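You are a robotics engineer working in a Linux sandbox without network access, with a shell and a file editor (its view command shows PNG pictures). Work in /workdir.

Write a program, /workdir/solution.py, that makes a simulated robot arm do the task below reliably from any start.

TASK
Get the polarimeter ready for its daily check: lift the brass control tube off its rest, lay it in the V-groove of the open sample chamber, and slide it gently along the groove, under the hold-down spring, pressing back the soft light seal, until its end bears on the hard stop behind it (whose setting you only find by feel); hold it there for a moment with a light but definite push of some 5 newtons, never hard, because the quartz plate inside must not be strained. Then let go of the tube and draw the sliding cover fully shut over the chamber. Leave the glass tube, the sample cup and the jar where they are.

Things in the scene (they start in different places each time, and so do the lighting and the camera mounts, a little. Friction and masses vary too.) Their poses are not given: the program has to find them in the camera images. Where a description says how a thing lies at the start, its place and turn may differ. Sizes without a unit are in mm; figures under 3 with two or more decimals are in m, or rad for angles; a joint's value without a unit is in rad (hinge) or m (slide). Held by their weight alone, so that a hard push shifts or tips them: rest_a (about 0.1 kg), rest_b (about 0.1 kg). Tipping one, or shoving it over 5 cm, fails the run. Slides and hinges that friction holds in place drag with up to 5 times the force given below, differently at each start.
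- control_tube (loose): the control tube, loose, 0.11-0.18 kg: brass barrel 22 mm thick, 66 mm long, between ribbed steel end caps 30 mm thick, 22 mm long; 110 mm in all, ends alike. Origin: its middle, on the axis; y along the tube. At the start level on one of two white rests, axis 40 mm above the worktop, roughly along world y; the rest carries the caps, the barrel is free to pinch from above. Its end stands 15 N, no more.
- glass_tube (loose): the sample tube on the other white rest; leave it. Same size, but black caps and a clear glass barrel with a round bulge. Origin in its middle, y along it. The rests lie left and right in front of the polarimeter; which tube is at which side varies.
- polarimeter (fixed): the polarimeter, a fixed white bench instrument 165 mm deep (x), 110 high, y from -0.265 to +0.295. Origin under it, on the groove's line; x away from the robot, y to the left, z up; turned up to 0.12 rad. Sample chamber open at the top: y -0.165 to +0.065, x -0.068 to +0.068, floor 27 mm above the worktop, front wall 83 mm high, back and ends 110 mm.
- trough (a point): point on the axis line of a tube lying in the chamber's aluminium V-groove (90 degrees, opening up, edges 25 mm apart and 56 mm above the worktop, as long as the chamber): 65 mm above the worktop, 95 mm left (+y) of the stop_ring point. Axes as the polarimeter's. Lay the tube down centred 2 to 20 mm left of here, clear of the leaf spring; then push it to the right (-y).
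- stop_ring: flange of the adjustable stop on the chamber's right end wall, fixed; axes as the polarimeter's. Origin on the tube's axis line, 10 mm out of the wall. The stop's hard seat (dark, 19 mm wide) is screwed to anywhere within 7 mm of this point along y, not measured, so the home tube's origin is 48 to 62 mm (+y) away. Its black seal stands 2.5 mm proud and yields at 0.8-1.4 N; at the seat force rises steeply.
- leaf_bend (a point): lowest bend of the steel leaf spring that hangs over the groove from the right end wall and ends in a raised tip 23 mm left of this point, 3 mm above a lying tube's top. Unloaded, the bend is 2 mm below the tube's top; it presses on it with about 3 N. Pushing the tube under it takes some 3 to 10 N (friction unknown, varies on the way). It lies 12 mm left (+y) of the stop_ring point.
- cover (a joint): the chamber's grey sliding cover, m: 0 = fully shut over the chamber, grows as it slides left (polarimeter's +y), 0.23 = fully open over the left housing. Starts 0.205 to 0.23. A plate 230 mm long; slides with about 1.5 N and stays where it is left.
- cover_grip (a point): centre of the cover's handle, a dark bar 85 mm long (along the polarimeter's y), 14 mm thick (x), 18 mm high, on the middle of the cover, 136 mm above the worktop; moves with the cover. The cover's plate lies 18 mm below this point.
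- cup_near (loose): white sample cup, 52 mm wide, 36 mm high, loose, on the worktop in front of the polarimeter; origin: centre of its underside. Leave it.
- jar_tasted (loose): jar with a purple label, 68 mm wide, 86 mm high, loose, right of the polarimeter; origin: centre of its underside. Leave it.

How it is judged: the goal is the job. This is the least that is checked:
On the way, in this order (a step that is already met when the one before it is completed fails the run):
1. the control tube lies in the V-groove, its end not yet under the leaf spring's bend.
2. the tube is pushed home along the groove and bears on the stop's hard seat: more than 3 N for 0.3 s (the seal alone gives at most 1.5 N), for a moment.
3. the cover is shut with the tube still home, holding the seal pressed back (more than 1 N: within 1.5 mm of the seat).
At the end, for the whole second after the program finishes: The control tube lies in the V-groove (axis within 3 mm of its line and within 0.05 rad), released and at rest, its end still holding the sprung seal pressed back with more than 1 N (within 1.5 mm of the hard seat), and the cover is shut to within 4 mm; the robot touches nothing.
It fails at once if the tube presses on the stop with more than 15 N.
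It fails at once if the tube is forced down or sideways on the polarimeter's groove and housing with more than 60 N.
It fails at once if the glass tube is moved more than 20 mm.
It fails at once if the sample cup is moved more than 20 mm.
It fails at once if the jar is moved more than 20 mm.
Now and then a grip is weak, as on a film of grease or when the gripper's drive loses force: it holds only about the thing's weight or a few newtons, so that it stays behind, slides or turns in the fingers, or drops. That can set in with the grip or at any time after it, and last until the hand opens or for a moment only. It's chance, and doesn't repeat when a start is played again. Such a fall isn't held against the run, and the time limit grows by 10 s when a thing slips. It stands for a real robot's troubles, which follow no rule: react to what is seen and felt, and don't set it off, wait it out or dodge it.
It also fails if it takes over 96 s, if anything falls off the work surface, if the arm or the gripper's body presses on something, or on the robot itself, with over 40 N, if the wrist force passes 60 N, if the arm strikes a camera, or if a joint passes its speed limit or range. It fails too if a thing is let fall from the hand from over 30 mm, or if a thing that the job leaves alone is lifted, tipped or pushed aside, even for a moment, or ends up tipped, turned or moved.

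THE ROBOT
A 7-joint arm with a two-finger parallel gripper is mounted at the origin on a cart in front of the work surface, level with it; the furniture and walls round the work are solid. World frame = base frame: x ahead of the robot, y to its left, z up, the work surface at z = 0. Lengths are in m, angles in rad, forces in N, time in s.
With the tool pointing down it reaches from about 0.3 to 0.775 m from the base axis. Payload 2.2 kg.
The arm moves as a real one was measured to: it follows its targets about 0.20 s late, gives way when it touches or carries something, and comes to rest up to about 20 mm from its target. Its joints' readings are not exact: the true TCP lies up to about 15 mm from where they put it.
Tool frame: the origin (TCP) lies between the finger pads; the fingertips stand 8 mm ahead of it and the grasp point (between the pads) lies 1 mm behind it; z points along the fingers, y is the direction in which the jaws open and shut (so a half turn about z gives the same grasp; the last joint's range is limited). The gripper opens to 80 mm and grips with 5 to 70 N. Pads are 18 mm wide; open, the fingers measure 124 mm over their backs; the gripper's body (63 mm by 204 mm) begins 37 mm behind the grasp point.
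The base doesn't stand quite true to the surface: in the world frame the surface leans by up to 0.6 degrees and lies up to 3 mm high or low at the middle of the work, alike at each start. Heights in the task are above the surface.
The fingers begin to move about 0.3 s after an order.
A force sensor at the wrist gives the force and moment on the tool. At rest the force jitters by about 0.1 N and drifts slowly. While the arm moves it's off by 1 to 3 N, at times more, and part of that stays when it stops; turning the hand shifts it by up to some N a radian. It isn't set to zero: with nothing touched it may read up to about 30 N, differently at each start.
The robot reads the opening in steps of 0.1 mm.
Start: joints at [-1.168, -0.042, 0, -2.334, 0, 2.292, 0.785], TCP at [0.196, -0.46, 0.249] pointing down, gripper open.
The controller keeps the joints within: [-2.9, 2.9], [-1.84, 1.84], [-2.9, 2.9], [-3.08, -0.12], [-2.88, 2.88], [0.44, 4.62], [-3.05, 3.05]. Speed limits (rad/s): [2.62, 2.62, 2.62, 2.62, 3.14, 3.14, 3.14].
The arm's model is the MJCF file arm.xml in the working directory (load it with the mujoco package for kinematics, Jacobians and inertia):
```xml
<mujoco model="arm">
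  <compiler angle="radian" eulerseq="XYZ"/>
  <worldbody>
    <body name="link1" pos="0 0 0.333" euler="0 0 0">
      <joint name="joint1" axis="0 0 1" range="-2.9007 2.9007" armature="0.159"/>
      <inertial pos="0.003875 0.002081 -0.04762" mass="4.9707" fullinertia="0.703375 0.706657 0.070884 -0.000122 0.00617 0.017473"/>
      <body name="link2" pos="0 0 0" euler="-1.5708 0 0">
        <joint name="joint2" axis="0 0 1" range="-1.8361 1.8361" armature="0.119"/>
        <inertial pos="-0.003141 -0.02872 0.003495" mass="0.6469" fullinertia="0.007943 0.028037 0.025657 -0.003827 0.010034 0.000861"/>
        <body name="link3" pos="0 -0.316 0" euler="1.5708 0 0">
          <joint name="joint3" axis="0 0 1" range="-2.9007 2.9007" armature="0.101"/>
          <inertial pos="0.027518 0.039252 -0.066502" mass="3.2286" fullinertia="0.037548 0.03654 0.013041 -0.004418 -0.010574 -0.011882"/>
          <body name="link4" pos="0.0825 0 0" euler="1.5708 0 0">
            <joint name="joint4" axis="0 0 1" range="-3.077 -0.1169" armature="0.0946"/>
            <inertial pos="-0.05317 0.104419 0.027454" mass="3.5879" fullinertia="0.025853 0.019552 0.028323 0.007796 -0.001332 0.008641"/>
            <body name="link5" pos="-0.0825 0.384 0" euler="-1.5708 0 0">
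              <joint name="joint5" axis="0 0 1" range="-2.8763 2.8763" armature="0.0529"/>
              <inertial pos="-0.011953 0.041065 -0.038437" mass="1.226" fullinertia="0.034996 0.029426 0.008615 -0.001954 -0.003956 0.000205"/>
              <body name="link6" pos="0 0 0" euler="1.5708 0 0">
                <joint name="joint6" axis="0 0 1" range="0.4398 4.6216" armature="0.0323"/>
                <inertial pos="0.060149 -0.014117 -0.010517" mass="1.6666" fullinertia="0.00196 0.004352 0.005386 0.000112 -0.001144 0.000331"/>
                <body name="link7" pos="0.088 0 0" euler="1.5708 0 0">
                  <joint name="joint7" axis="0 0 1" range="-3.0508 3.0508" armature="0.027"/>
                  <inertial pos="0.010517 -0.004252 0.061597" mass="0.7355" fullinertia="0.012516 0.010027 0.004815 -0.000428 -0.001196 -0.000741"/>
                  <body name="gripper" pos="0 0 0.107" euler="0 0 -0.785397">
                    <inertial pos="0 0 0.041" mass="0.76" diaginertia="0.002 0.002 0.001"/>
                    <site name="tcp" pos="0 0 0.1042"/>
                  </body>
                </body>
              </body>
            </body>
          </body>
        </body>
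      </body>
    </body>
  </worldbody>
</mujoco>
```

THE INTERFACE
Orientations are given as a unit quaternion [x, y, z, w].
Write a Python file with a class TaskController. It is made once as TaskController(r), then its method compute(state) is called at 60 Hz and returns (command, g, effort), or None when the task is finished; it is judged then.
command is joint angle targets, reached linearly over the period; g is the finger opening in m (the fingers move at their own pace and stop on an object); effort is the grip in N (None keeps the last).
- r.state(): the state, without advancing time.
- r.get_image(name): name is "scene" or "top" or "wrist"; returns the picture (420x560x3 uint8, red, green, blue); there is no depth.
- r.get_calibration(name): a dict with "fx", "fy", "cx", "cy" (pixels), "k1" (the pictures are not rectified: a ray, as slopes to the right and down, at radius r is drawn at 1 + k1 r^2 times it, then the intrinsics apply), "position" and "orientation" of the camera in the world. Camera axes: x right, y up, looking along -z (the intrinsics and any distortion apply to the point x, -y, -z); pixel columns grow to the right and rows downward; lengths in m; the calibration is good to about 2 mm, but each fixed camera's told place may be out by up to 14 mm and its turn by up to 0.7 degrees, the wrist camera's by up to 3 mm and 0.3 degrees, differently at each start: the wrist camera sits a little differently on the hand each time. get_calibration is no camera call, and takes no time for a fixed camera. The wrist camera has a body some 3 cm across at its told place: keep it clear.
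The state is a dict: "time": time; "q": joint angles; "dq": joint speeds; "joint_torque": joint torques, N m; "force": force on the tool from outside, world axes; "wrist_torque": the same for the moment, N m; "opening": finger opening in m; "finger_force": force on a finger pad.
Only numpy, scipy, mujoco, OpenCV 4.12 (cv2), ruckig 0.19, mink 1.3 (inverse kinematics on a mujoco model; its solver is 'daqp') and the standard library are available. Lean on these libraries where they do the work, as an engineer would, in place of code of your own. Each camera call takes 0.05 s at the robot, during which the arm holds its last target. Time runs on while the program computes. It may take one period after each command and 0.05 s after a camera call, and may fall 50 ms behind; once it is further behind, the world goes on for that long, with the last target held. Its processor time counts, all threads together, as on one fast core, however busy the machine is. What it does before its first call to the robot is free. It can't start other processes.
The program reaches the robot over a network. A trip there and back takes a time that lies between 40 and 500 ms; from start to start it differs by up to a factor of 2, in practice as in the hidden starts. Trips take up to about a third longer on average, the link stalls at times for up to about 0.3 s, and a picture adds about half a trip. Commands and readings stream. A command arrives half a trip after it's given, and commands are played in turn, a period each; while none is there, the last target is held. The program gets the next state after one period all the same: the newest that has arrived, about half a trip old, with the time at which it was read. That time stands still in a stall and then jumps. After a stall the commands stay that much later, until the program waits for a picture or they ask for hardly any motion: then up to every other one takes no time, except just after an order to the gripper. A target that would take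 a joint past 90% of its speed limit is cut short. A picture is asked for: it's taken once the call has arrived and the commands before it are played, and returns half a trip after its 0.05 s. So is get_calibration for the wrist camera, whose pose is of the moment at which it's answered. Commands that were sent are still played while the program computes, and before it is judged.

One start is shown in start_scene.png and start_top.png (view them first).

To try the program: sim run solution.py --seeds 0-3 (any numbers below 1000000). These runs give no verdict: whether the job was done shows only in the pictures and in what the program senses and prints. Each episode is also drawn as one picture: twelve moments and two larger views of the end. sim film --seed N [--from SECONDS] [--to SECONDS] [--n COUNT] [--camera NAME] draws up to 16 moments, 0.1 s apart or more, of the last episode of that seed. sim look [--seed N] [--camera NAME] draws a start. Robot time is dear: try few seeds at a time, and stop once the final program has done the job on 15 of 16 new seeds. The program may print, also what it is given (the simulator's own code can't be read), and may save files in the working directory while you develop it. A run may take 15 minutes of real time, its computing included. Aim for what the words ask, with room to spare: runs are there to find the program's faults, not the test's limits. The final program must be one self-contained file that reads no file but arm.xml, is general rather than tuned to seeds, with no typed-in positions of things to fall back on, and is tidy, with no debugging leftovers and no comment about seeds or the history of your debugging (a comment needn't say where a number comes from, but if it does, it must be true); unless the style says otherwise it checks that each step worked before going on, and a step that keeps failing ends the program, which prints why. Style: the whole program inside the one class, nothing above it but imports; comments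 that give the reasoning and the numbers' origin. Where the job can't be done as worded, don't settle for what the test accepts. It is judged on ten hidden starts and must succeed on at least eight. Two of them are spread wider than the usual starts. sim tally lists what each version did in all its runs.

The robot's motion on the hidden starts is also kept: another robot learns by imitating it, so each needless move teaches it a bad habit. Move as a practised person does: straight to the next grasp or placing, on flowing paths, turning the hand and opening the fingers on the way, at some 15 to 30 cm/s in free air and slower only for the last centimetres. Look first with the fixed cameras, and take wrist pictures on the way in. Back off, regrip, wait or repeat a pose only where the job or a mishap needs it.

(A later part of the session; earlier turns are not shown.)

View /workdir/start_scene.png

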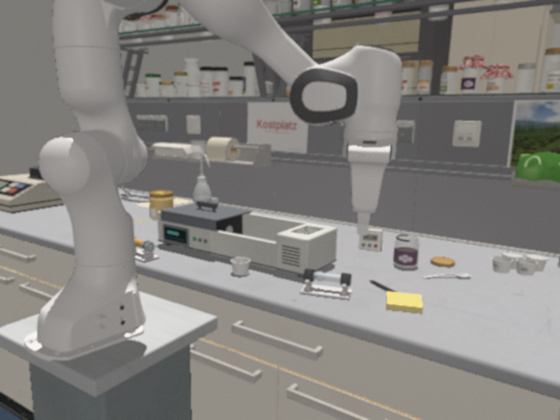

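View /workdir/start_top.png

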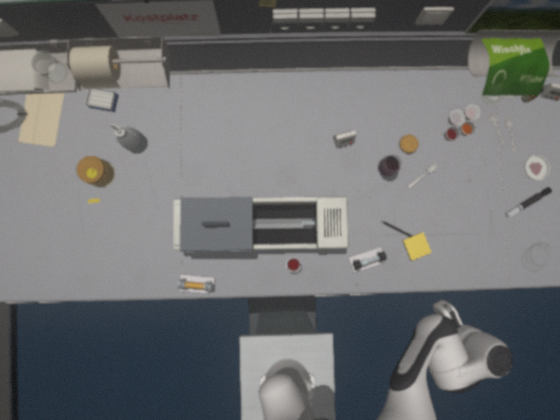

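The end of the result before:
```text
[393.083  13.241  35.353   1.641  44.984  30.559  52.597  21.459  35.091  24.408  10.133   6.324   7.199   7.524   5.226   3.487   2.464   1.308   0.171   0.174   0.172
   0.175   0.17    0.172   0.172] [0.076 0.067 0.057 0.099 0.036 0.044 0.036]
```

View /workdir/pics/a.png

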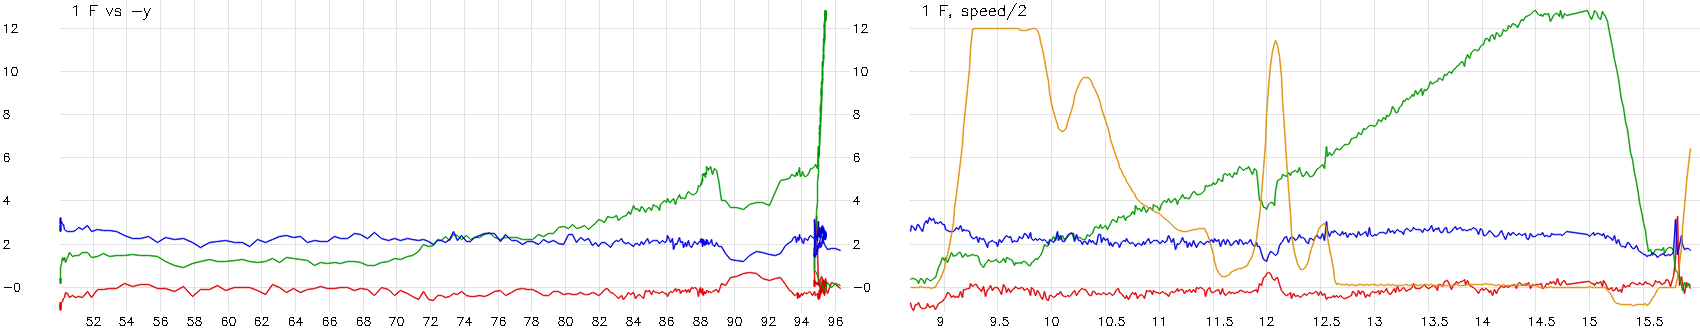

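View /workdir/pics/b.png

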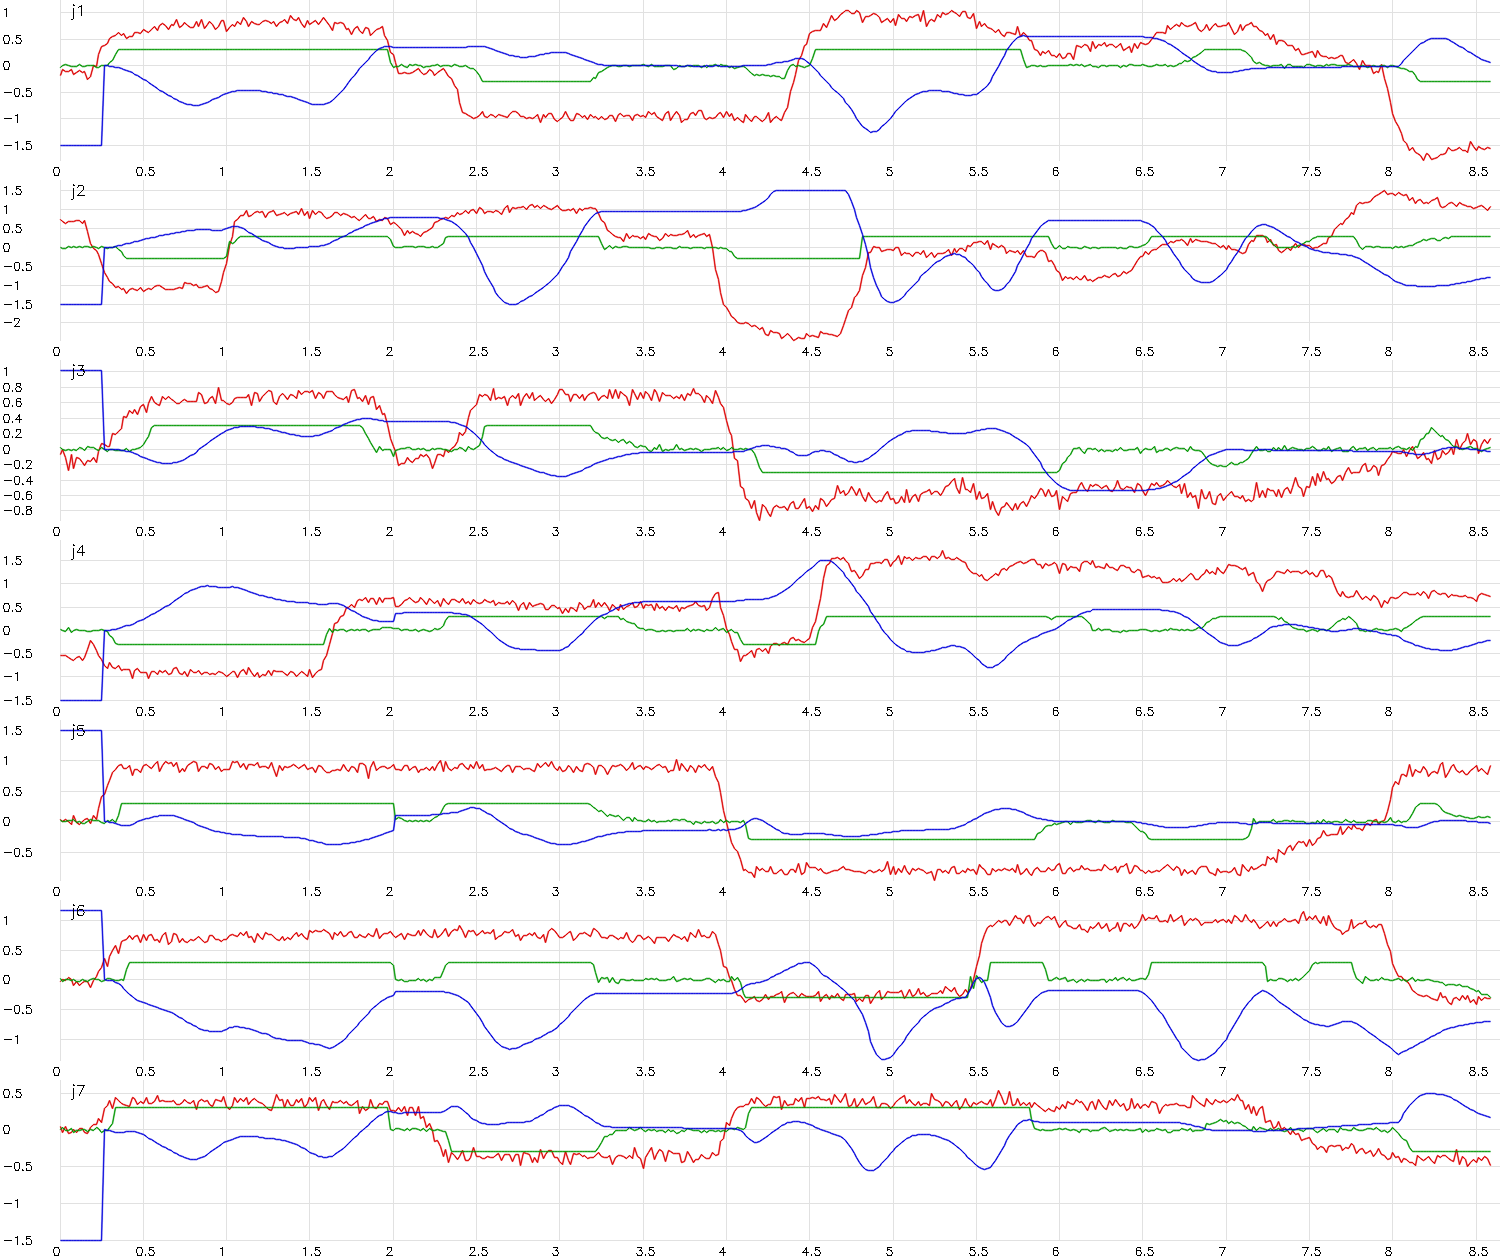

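```bash
cd /workdir; cat > dev/p4.py <<'E'
from ed import *
between('    def run(self)','    # ----------------------------------------------------------- grasp','''    def run(self):
        self.survey()
        yield from self.persist(self.seat_tube, 5)
        yield from self.persist(self.shut_cover, 4)
        print("Done: the control tube is home and the cover is shut.")

    def persist(self, step, tries):
        for attempt in range(tries):
            try:
                return (yield from step(again=attempt > 0))
            except self.Mishap as mishap:
                why = str(mishap)
                print(f"Mishap at {self.state['time']:.1f} s: {why}")
        raise self.Failure(f"{why}, after {tries} tries")

    def survey(self):
        """Find everything to within a centimetre or two with the top camera."""
        self.ik.update(self.state["q"])
        turn = Rotation.from_matrix(self.tcp_axes @ self.hand_axes(np.zeros(7)).T)
        self.pose = np.r_[self.tcp, turn.as_euler("ZXY") * [1, 1, -1], 0]
        view = self.top_view()
        self.instrument = self.find_instrument(view)
        cover = self.find_cover(view, 0.198, 0.238)
        self.cups = self.find_cups(view)
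        self.rest = self.find_tube(view, self.REST_Z)
        if self.rest is None or cover is None:
            raise self.Failure("the brass tube or the cover's handle is not to be seen")
        self.cover = np.clip(cover, 0.205, 0.23)
        self.wrist = self.robot.get_calibration("wrist")
        self.mount = self.find_mount()

    def seat_tube(self, again):
        rough = (yield from self.search_tube()) if again else self.rest
        in_groove = yield from self.pick(rough, again)
        if not in_groove:
            yield from self.carry()
            yield from self.lay()
        yield from self.push_home()

    def pick(self, rough, again):
        """Look at the tube on the way in and pinch its barrel. True if it lies in the groove."""
        self.opening = self.OPEN
        yield from self.reach(self.backed_off(self.plan_grasp(rough)[0], self.LOOK))
        yield from self.settle()
        view = self.wrist_view()
        tube = self.find_tube(view, rough[2], slack=0.6)
        if tube is not None:
            tube = self.fit_tube(view, tube, [0.01, 0.01, 0.02 if again else 0.008, 0.1, 1e-4])
        if tube is None:
            raise self.Mishap("the wrist camera does not show the tube")
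        if not again:
            # The same tube seen by both cameras ties the top camera to the hand.
            self.top_shift = tube[:3] - rough[:3]
            self.instrument[:3] += self.top_shift
            self.rest = tube
        x, _, z = self.to_local(self.instrument, tube[:3])
        in_groove = np.hypot(x, z - self.GROOVE_Z) < 0.009 and abs(tube[3] - self.instrument[3]) < 0.07

        grasp, room = self.plan_grasp(tube)
        # The planning boxes are a little larger than the hand's rounded body.
        if room < -0.004:
            raise self.Failure("the tube lies where the hand has no room to grasp it")
        self.held = (tube[:3] - grasp[:3]) @ self.hand_axes(grasp)
        self.zero = self.force(0.3) - [0, 0, self.TUBE_WEIGHT]
        yield from self.move(grasp, speed=0.16, then_close=True)
        yield from self.check_grip(2 * self.BARREL_RADIUS, "the barrel")
        self.load = np.array([0, 0, self.TUBE_WEIGHT])
        return in_groove

    def carry(self):
        """Lift the tube over the housing to just above the groove."""
        hover = self.over_groove(0.06)
        # From the left the tube passes the handle (145 mm), from the right the housing (110 mm).
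        height = 0.18 if self.to_local(self.instrument, self.tcp)[1] > 0 else 0.16
        yield from self.move(self.at_height(self.backed_off(self.pose, 0.04), height),
                             self.at_height(hover, height), hover, speed=0.25, until=self.lost)
        yield from self.settle()
        if self.lost():
            raise self.Mishap("the tube slipped out of the fingers")

    def lay(self):
        """Line the tube up with the groove by one wrist picture, and lower it by feel."""
        view = self.wrist_view()
        self.zero = self.force(0.3)
        self.held = self.find_held(view)
        if not (self.register_groove(view) or self.register_groove(self.wrist_view())):
            raise self.Failure("the wrist camera does not show the groove")
        creep = 0.014
        yield from self.move(self.over_groove(0.003), speed=0.14, end_speed=creep, until=self.lost)
        # For the first 0.3 s the readings still show the braking; then the groove
        # takes the tube's weight.
        for tick in range(90):
            if self.lost() or (tick > 18 and self.felt()[2] > 1.3):
                break
            yield self.servo(self.shifted(self.pose, [0, 0, -creep * self.DT]))
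        x, _, z = self.held_point()
        if self.lost() or abs(x) > 0.006 or not -0.005 < z - self.GROOVE_Z < 0.003:
            raise self.Mishap("the tube did not come down flat in the groove")

    def push_home(self):
        """Slide the tube under the leaf to the seat, hold it there, and let go."""
        # The leaf is met at y = -0.07; from its bend on, 9 mm/s loads the seat at
        # only 4 N/s. The seal's 1.1 N and 3.8 N more make the 5 N asked for. A
        # stall short of the seat's range is the leaf's bend, and is pushed through.
        yield from self.press(speed=lambda y: np.interp(y, [-0.086, -0.072], [0.009, 0.028]),
                              extra=lambda y: np.interp(y, [-0.092, -0.086], [3.8, 6.0]),
                              bearing=self.TUBE_WEIGHT + 0.8, hold=0.7, last_y=self.HOME_Y - 0.015)
        if self.held_point()[1] > self.HOME_Y + 0.015:
            raise self.Mishap("the tube jammed short of the stop")
        seated = self.held_point()[1]
        if (yield from self.let_go()) > seated + 0.0015:
            raise self.Mishap("the tube came away from the seat as the push eased")
        self.resistance = self.COVER_DRAG

    def shut_cover(self, again):
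        if again:
            yield from self.let_go()
            yield from self.move(self.at_height(self.pose, 0.17), self.at_handle(0.06))
            yield from self.look_at_cover()
            way = []
        else:
            # The fingertips pass 30 mm over the handle's near end.
            way = [self.at_height(self.pose, 0.185), self.at_handle(0.047)]
        yield from self.move(*way, self.at_handle(), then_close=True)
        yield from self.check_grip(0.014, "the cover's handle")
        self.held = np.zeros(3)
        try:
            creep = 0.025
            yield from self.move(self.shifted(self.pose, [0, min(0.008 - self.cover, -0.003), 0]),
                                 speed=0.18, end_speed=creep, until=self.lost)
            yield from self.press(speed=lambda y: creep, extra=lambda y: 2.5, bearing=0.0,
                                  hold=0.1, last_y=self.HANDLE_SHUT_Y - 0.06)
        except self.Mishap:
            # Sliding fingers leave the handle 50 mm past its middle.
            last = self.to_local(self.instrument, self.last_hold)[1]
            self.cover = np.clip(last + 0.05 - self.HANDLE_SHUT_Y, 0, self.cover)
            raise
        self.cover = 0.0
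        yield from self.let_go()
        yield from self.move(self.backed_off(self.pose, 0.06))
        yield from self.look_at_cover()
        if self.cover > 0.012:
            raise self.Mishap("the cover stopped before it was shut")

    def look_at_cover(self):
        yield from self.settle()
        seen = self.find_cover(self.wrist_view(), max(self.cover - 0.04, -0.012), self.cover + 0.04)
        if seen is not None:
            self.cover = seen

    def search_tube(self):
        """After a mishap: open the hand and find where the tube has come to rest."""
        yield from self.let_go()
        rise = self.lying_height(self.pose) + self.LOOK - self.pose[2]
        if rise > 0.005:
            yield from self.move(self.backed_off(self.pose, rise))
        yield from self.settle()
        tube = self.find_loose_tube(self.wrist_view(), 0.6)
        if tube is None:
            tube = self.find_loose_tube(self.top_view(), 0.35)
        # The arm may hide it from the top camera: swing it to one side, then the other.
        side = 1 if self.pose[1] > 0 and self.pose[6] > 1 else -1
        for y in (0.38 * side, -0.38 * side):
            if tube is None:
                yield from self.reach(np.r_[0.3, y, 0.3, y, 0, 0, np.pi if y > 0 else self.pose[6]])
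                tube = self.find_loose_tube(self.top_view(), 0.35)
        if tube is None:
            raise self.Failure("the tube is lost from sight")
        return tube

    def lying_height(self, pose):
        """Height of the axis of a tube that lies at this place, on whatever is there."""
        x, y, _ = self.to_local(self.instrument, pose[:3])
        if abs(x) > 0.085 or not -0.265 < y < 0.295:
            height = self.REST_Z if np.linalg.norm(pose[:2] - self.rest[:2]) < 0.03 else 0.015
        elif -0.165 < y < self.cover - 0.165:
            height = self.GROOVE_Z if abs(x) < 0.02 else 0.042
        else:
            height = 0.128
        return self.instrument[2] + height

    # --------------------------------------------------------- work in contact

    def check_grip(self, width, what):
        """Wait for the closing fingers to stop, and see that they hold something this wide."""
        def stopped():
            openings = self.recent(0.06)[:, 7]
            return openings[-1] < self.OPEN - 0.005 and np.ptp(openings) < 0.0003

        yield from self.wait(2.0, stopped)
        if abs(self.state["opening"] - width) > 0.003:
            raise self.Mishap(f"the fingers did not close on {what}")
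        self.width, self.last_hold = width, self.tcp

    def press(self, speed, extra, bearing, hold, last_y):
        """Slide the held thing to the right until it bears on a stop for `hold` seconds.

        Friction is unknown, so the stop is told by a force that rises `extra`
        above the most that sliding has taken, with no more travel. Sideways the
        hand yields to the guide, which is left to carry `bearing` newtons.
        """
        axes, weight = self.axes(self.instrument), self.load.copy()
        trail = deque()
        push = borne = sliding = 0.0
        for _ in range(round(15 / self.DT)):
            felt, y = self.felt(), self.held_point()[1]
            if self.lost() or y < last_y:
                raise self.Mishap("the grip slipped while pushing")
            if felt[1] > 17:
                raise self.Mishap("sliding takes too much force")
            # Forces count as sliding once the hand has gone 0.7 mm further, which
            # is more than the seat and the pads give under a few newtons.
            trail.append((y, felt[1]))
            while trail[0][0] > y + 0.0007:
                sliding = trail.popleft()[1]
                self.resistance = max(self.resistance, sliding)
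            lacking = max(sliding + extra(y), self.resistance + 2.0) - felt[1]
            borne = borne + self.DT * self.fresh if lacking < 1.0 else 0.0
            if borne >= hold:
                return
            # Ease into the force, since the readings are late; stand still without news.
            step = speed(y) * self.DT * np.clip(lacking / (200 * speed(y)), 0, 1) * self.informed
            # The step goes into force at the fingertips as far as the thing resists,
            # and else into travel; a plain offset would tilt the soft wrist.
            give = axes[:, 1] @ self.compliance @ axes[:, 1]
            more = np.clip(0.08 * (felt[1] - push), -step / give, step / give)
            push += more
            self.load = weight - push * axes[:, 1]
            shift = 0.0015 * self.DT * (felt - [0, 0, bearing]) * self.informed
            shift[1] = more * give - step
            yield self.servo(self.shifted(self.pose, shift))
        raise self.Mishap("no stop was felt")

    def let_go(self):
        """Ease the push while the fingers get going, never turning it into a pull.

        Returns the y of the held thing when the fingers last had it.
        """
        self.opening, self.width = self.OPEN, 0.0
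        load, y = self.load, self.held_point()[1]
        for tick in range(120):
            if self.state["finger_force"] > 0.8 * self.GRIP:
                y = self.held_point()[1]
            if self.state["opening"] > 0.026 and self.state["finger_force"] < 0.5:
                self.load, self.zero = np.zeros(3), self.zero + [0, 0, load[2]]
                return y
            self.load = load * max(0, 1 - tick / 16)
            yield self.servo(self.pose)
        raise self.Failure("the fingers do not open")

''')
between('    def plan_grasp(','    def choose_spin','''    def plan_grasp(self, tube):
        """Hand pose for pinching the barrel, and the room it leaves.

        A rest may stand so near the polarimeter that the hand must lean well
        back. It leans, or leaves the barrel's middle, only as far as gains room.
        """
        spin = self.choose_spin(tube)
        choices = [(0.004 * abs(lean - self.LEAN) + 0.5 * abs(along), lean, along)
                   for lean in self.LEAN + 0.025 * np.arange(-20, 23) for along in (0, -0.015, 0.015)]
        best = (-np.inf, None, None)
        for cost, lean, along in sorted(choices):
            if self.ROOM - cost <= best[0]:
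                break
            pose = np.r_[self.to_world(tube, [0, along, 0]), tube[3:], lean, spin]
            pose = self.backed_off(pose, self.HOLD_AHEAD)
            room = self.clearance(pose)
            if min(room, self.ROOM) - cost > best[0]:
                best = (min(room, self.ROOM) - cost, pose, room)
        return best[1:]

''')
between('        def block(xs','        local = self.to_local(self.instrument, points)','''        points = pose[:3] + self.hand_points @ self.hand_axes(pose).T
''')
sub('''            [0.068, -0.165, 0.083''','''            [-0.068, -0.165, 0.068, 0.065, 0.027],              # chamber floor
            [0.068, -0.165, 0.083''')
sub('''    def clearance(self''','''    def outline_hand(self):
        """Points in the tool frame on the body's face, the open fingers and the camera."""
        def block(xs, ys, zs):
            return np.stack(np.meshgrid(xs, ys, zs), -1).reshape(-1, 3)

        sides = np.array([-1, 1])
        return np.vstack([block([-0.03, 0, 0.03], np.linspace(-0.102, 0.102, 35), [-0.038]),
                          block(0.01 * sides, (self.OPEN / 2 + 0.02) * sides, [-0.02]),
                          block(0.01 * sides, (self.OPEN / 2 + 0.01) * sides, [0.005]),
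                          block(*[0.015 * sides] * 3) + self.MOUNT_POSITION])

    def clearance(self''')
sub('''    OPEN, GRIP = 0.046, 25.0
''','''    OPEN, GRIP = 0.046, 25.0  # 12 mm to spare each side of the barrel; newtons
    LOOK = 0.085              # from this far back the wrist camera shows the whole tube
    ROOM = 0.012              # wanted between the hand and obstacles
''')
sub('''# the handle is in the middle of the cover
''','''# the handle is in the middle of the cover
    COVER_DRAG = 7.5         # newtons at most: five times 1.5
''')
between('        self.history = deque','        self.job = ','''        self.hand_points = self.outline_hand()
        self.history, self.silent = deque(maxlen=40), 0
        self.drag = np.zeros(7)       # which way each joint's friction acts, -1 to 1
        self.velocity = np.zeros(7)   # of the planned joint angles, smoothed
        self.load = np.zeros(3)       # force that the fingertips are to exert
        self.zero = np.zeros(3)       # force reading with nothing touched
        self.top_shift = np.zeros(3)  # correction of the top camera's told place
        self.skew = np.eye(3)         # correction of the hand's turn by the joint readings
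        self.held = np.zeros(3)       # middle of the held thing, in the tool frame
        self.width = 0.0              # thickness of the held thing
        self.resistance = 0.0         # most force that sliding it has taken
        self.opening = 0.08
''')
sub('JOINT_K = np.diag([40.0, 30, 50, 25, 35, 25, 10])','JOINT_K = np.diag([42.0, 30, 52, 23, 35, 25, 10])')
sub('[5.0, 7, 5, 6, 3.7, 2.6, 1.4]','[6.0, 7.2, 7.3, 5.3, 3.5, 2.5, 1.3]')
sub('[400.0, 400, 400, 15, 15, 15]','[400.0, 400, 400, 14, 14, 14]')
sub('[37.0, 37, 37, 2, 2, 2]','[36.0, 36, 36, 1.7, 1.7, 1.7]')
sub('[0.78, 1.02, 0.75, 0.68, 0.82, 0.58, 0.36]','[0.78, 1.0, 0.68, 0.68, 0.83, 0.58, 0.36]')
sub('end_speed=0.0, until=None):','end_speed=0.0, until=None, then_close=False):')
sub('''        Brakes and returns True if `until` is met on the way.
''','''        It brakes if `until` is met on the way. The fingers are 0.3 s late, so
        `then_close` orders them shut just before the end.
''')
sub('''            guide = None if goal''','''            if then_close and time > timing.duration - 0.2:
                self.opening = 0.0
            guide = None if goal''')
sub('''        return met

''','''
''')
between('        # All joints are left','        self.compliance','''        # All joints are left the same lag, so that the hand keeps to its path.
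        lag, velocity = 0.1, step / self.DT
        acceleration = 0.3 * (velocity - self.velocity) / self.DT
        self.velocity += acceleration * self.DT
        inertial = np.zeros(7)
        mujoco.mj_forward(self.model, self.ik.data)
        mujoco.mj_mulM(self.model, self.ik.data, inertial, acceleration)
        torque = (self.FRICTION * self.drag + flange[2] * self.HAND_WEIGHT + tcp.T @ self.load
                  + (damping - lag * stiffness) @ velocity
                  + inertial + lag * (lag / 2 * stiffness - damping) @ acceleration)
''')
sub('mink.SO3.from_matrix(self.hand_axes(pose))','mink.SO3.from_matrix(self.skew.T @ self.hand_axes(pose))')
sub('axes, bearing = self.hand_axes(pose),','axes, bearing = self.skew.T @ self.hand_axes(pose),')
between('    def wait(','    def servo(','''    def wait(self, seconds, until=lambda: False):
        for _ in range(round(seconds / self.DT)):
            if until():
                return
            yield self.servo(self.pose)

    def settle(self):
        """Let the arm catch up with its targets, so that picture and readings agree."""
        yield from self.wait(0.15)
        yield from self.wait(0.6, lambda: np.ptp(self.recent(0.05)[:, 1:4], axis=0).max() < 0.0005)

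''')
between('    def sense(','    def recent(','''    def sense(self, state):
        self.fresh = not self.history or state["time"] > self.state["time"]
        self.silent = 0 if self.fresh else self.silent + 1
        self.informed = self.silent < 3
        self.state = state
        self.tcp, axes = self.forward(state["q"])
        self.tcp_axes = self.skew @ axes
        if self.fresh:
            self.history.append(np.r_[state["time"], self.tcp, state["force"], state["opening"]])
        if not self.lost():
            self.last_hold = self.tcp

''')
between('    def still(','    def forward(','''    def felt(self):
        """Contact force on the hand, in the polarimeter's axes."""
        return (self.force() - self.zero) @ self.axes(self.instrument)

    def lost(self):
        return self.state["opening"] < self.width - 0.005

    def held_point(self):
        """Where the held thing is, in the polarimeter's frame."""
        return self.to_local(self.instrument, self.tcp + self.tcp_axes @ self.held)

''')
sub('self.width, self.last_hold = width, self.tcp','self.width = width')
between('    def measured_pose','    def to_world','')
sub('''    def handle_point(self''','''    def shifted(self, pose, shift):
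        """`pose` moved along the polarimeter's axes."""
        return np.r_[pose[:3] + self.axes(self.instrument) @ shift, pose[3:]]

    def over_groove(self, height):
        """Hand pose that holds the tube this far above the place where it is laid."""
        place = self.to_world(self.instrument, [0, self.LAY_Y, self.GROOVE_Z + height])
        pose = np.r_[place, self.instrument[3:], self.LEAN, self.pose[6]]
        pose[:3] -= self.hand_axes(pose) @ self.held
        return pose

    def at_handle(self, height=0.0):
        """Upright hand pose this far above the grasp on the handle, tips 12 mm off the plate."""
        return np.r_[self.handle_point() + [0, 0, 0.002 + height], self.instrument[3:], 0, self.pose[6]]

    def handle_point(self''')
sub('''    def barrel_outline(''','''    def find_loose_tube(self, view, slack):
        """As find_tube, at the height that suits the place where the tube then lies."""
        found = [self.find_tube(view, self.instrument[2] + height, slack)
                 for height in (0.015, self.REST_Z, self.GROOVE_Z, 0.128)]
        return min((tube for tube in found if tube is not None), default=None,
                   key=lambda tube: abs(tube[2] - self.lying_height(tube)))

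    def barrel_outline(''')
sub('''    def chamber_edges(''','''    def find_held(self, view):
        """The tube's middle in the tool frame; the pads fix its direction and its side place."""
        along = self.tcp_axes[:, 0] * np.sign(self.tcp_axes[1, 0])
        guess = np.r_[self.tcp + self.tcp_axes @ self.held,
                      np.arctan2(-along[0], along[1]), np.arcsin(along[2])]
        tube = self.fit_tube(view, guess, [0.003, 0.01, 0.003, 0.005, 1e-4])
        return self.held if tube is None else (tube[:3] - self.tcp) @ self.tcp_axes

    def chamber_edges(''')
sub('''    def fit_groove(self, view):
        """The polarimeter's pose across and above the groove, as the wrist camera sees it."""''','''    def register_groove(self, view):
        """Place the groove across and in height relative to the hand. False if it is not seen."""''')
sub('''        return pose if share > 0.55 else None
''','''        if share < 0.55:
            return False
        # A turn against the top camera's finding is mostly error in the wrist's joint
        # readings: it bears on how the hand is held, not on the way it has to travel.
        turn = self.axes(guess) @ self.axes(pose).T
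        self.instrument[:3] = self.tcp + turn @ (pose[:3] - self.tcp)
        self.skew = turn @ self.skew
        self.pose[3:5] -= pose[3:] - guess[3:]
        return True
''')
E
python dev/p4.py
cat >> dev/wrap.py <<'E'
    def push_home(s):
        print('  down',(s.held_point()*1e3).round(1),'held',(s.held*1e3).round(1),'felt',s.felt().round(1)); yield from super().push_home()
    def let_go(s):
        a=s.held_point(); f=s.felt(); t=s.state['time']
        y=yield from super().let_go(); print('  %.1f let go at'%t,(a*1e3).round(1),'F',f.round(1),'res %.1f back %.2f'%(s.resistance,(y-a[1])*1e3)); return y
    def find_cover(s,*a):
        c=super().find_cover(*a); print('  cover',c and round(c,4)); return c
E
dev/run.sh 2-5; python dev/ft.py 2 3 4 5
```

View /workdir/pics/a.png

```text
seed 2: ran (22.93 s, 0.06 s of it while the program computed)
  peaks : {'wrist_N': 9.46, 'joint_speed': 0.57}
      0.0 find_instrument [ 0.5932 -0.015   0.     -0.1066 -0.    ] d [-0.8  1.   0.  13.4 -0. ] 0.85
      cover 0.212
      0.0 find_mount [ 0.0021 -0.0002 -0.0004] d [ 2.1 -0.2 -0.4] 0.98
      2.7 fit_tube [ 0.4228 -0.1611  0.0401  0.0828  0.    ] d [-0.9 -6.9  0.1 41.8  0. ] 0.97
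      6.4 fit_tube [ 0.5766 -0.0657  0.121  -0.1034 -0.0003] d [-0.9  2.3 -1.7  3.3 -0. ] 0.81
      6.4 register_groove [ 0.5863 -0.0187  0.0027 -0.0852 -0.0149] d [ -0.2   0.   -0.5   1.3 -14.9] 1.00
      down [ -1.1 -50.5  62.4] held [-2.2  1.4  4.5] felt [-0.6 -0.2  1.3]
      12.7 let go at [ -1.7 -98.1  61.4] F [-0.8  7.4  3. ] res 4.3 back 0.26
      19.8 let go at [ -1.8 -53.2 135.8] F [-0.3  9.5  0.2] res 7.6 back 0.22
      cover -0.004
    Done: the control tube is home and the cover is shut.
seed 3: ran (23.64 s, 0.09 s of it while the program computed)
  peaks : {'wrist_N': 9.98, 'joint_speed': 0.3}
      0.0 find_instrument [ 0.6297 -0.0887  0.      0.0221 -0.    ] d [ -0.3   3.3   0.  -17.9  -0. ] 0.89
      cover 0.23
      0.0 find_mount [-0.0005 -0.      0.0008] d [-0.5 -0.   0.8] 1.00
      2.7 fit_tube [ 0.4342 -0.1992  0.0412 -0.191   0.    ] d [-2.5 -7.7  1.2  0.2  0. ] 1.00
      6.5 fit_tube [ 0.6317 -0.1254  0.1225  0.0265  0.0009] d [-1.3  3.3 -1.9  4.8 -0. ] 0.81
      6.5 register_groove [ 0.6328 -0.0788  0.0032  0.0321 -0.0205] d [  0.1  -0.   -1.    0.  -20.5] 1.00
      down [ -1.4 -50.1  61.5] held [-3.3  1.5  4.7] felt [-0.6 -0.1  1.4]
      14.1 let go at [  -2.6 -105.3   61.2] F [-1.2  9.2  3.2] res 5.2 back 0.33
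      20.4 let go at [ -2.1 -49.8 136.3] F [-0.7  9.  -0.2] res 7.5 back 0.18
      cover -0.005
    Done: the control tube is home and the cover is shut.
seed 4: ran (24.56 s, 0.13 s of it while the program computed)
  peaks : {'wrist_N': 10.96, 'joint_speed': 0.4}
      0.0 find_instrument [ 0.6719 -0.1028 -0.     -0.1121  0.    ] d [-2.1  5.2 -0.   7.9  0. ] 1.00
      cover 0.214
      0.0 find_mount [-0.0006  0.0001 -0.0027] d [-0.6  0.1 -2.7] 1.00
      2.8 fit_tube [ 0.5064 -0.2381  0.0429 -0.2215  0.    ] d [-4.1 -7.   2.9 24.3  0. ] 1.00
      6.7 fit_tube [ 0.6821 -0.1601  0.1234 -0.106   0.0001] d [-0.7  2.4 -3.   7.  -0. ] 0.81
      6.7 register_groove [ 0.689  -0.1131  0.0035 -0.0872 -0.0234] d [ -0.3  -0.   -2.4   4.9 -23.4] 1.00
      down [ -1.6 -50.1  61.5] held [-2.3  1.4  5.8] felt [-0.7 -0.1  1.3]
      14.6 let go at [  -1.9 -108.6   61. ] F [-1.2  8.7  3.5] res 4.9 back 0.34
      21.2 let go at [ -2.3 -55.7 136.6] F [-1.1  9.   0.4] res 7.5 back 0.21
      cover -0.005
    Done: the control tube is home and the cover is shut.
seed 5: ran (27.52 s, 0.06 s of it while the program computed)
  peaks : {'wrist_N': 10.86, 'joint_speed': 0.37}
      0.0 find_instrument [ 0.5816  0.1029  0.     -0.0623 -0.    ] d [-0.4 -5.1  0.  17.7 -0. ] 0.75
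      cover 0.221
      0.0 find_mount [-0.0021 -0.0006 -0.0018] d [-2.1 -0.6 -1.8] 1.00
      4.7 fit_tube [ 0.3798  0.2333  0.0421 -0.5314 -0.    ] d [  2.1   5.7   2.1 -22.5  -0. ] 1.00
      8.9 fit_tube [ 0.5834  0.0461  0.1213 -0.0523 -0.0017] d [ 2.  -3.1 -3.5  8.3 -0. ] 0.81
      8.9 register_groove [ 0.587   0.1001  0.0038 -0.0341 -0.0107] d [  0.3  -0.   -1.3  -1.8 -10.7] 0.92
      down [  0.3 -50.9  60. ] held [-2.9  1.6  6.8] felt [0.3 0.2 1.3]
      17.1 let go at [   0.8 -110.6   59.5] F [-0.   8.   2.1] res 4.1 back 0.26
      24.2 let go at [ -2.4 -51.7 135.7] F [-0.3  9.5 -0.1] res 7.5 back 0.20
      cover -0.003
    Done: the control tube is home and the cover is shut.
seed 2 drawn, picture: /workdir/pics/film_9_2.png
seed 3 drawn, picture: /workdir/pics/film_9_3.png
seed 4 drawn, picture: /workdir/pics/film_9_4.png
seed 5 drawn, picture: /workdir/pics/film_9_5.png
4 run
```

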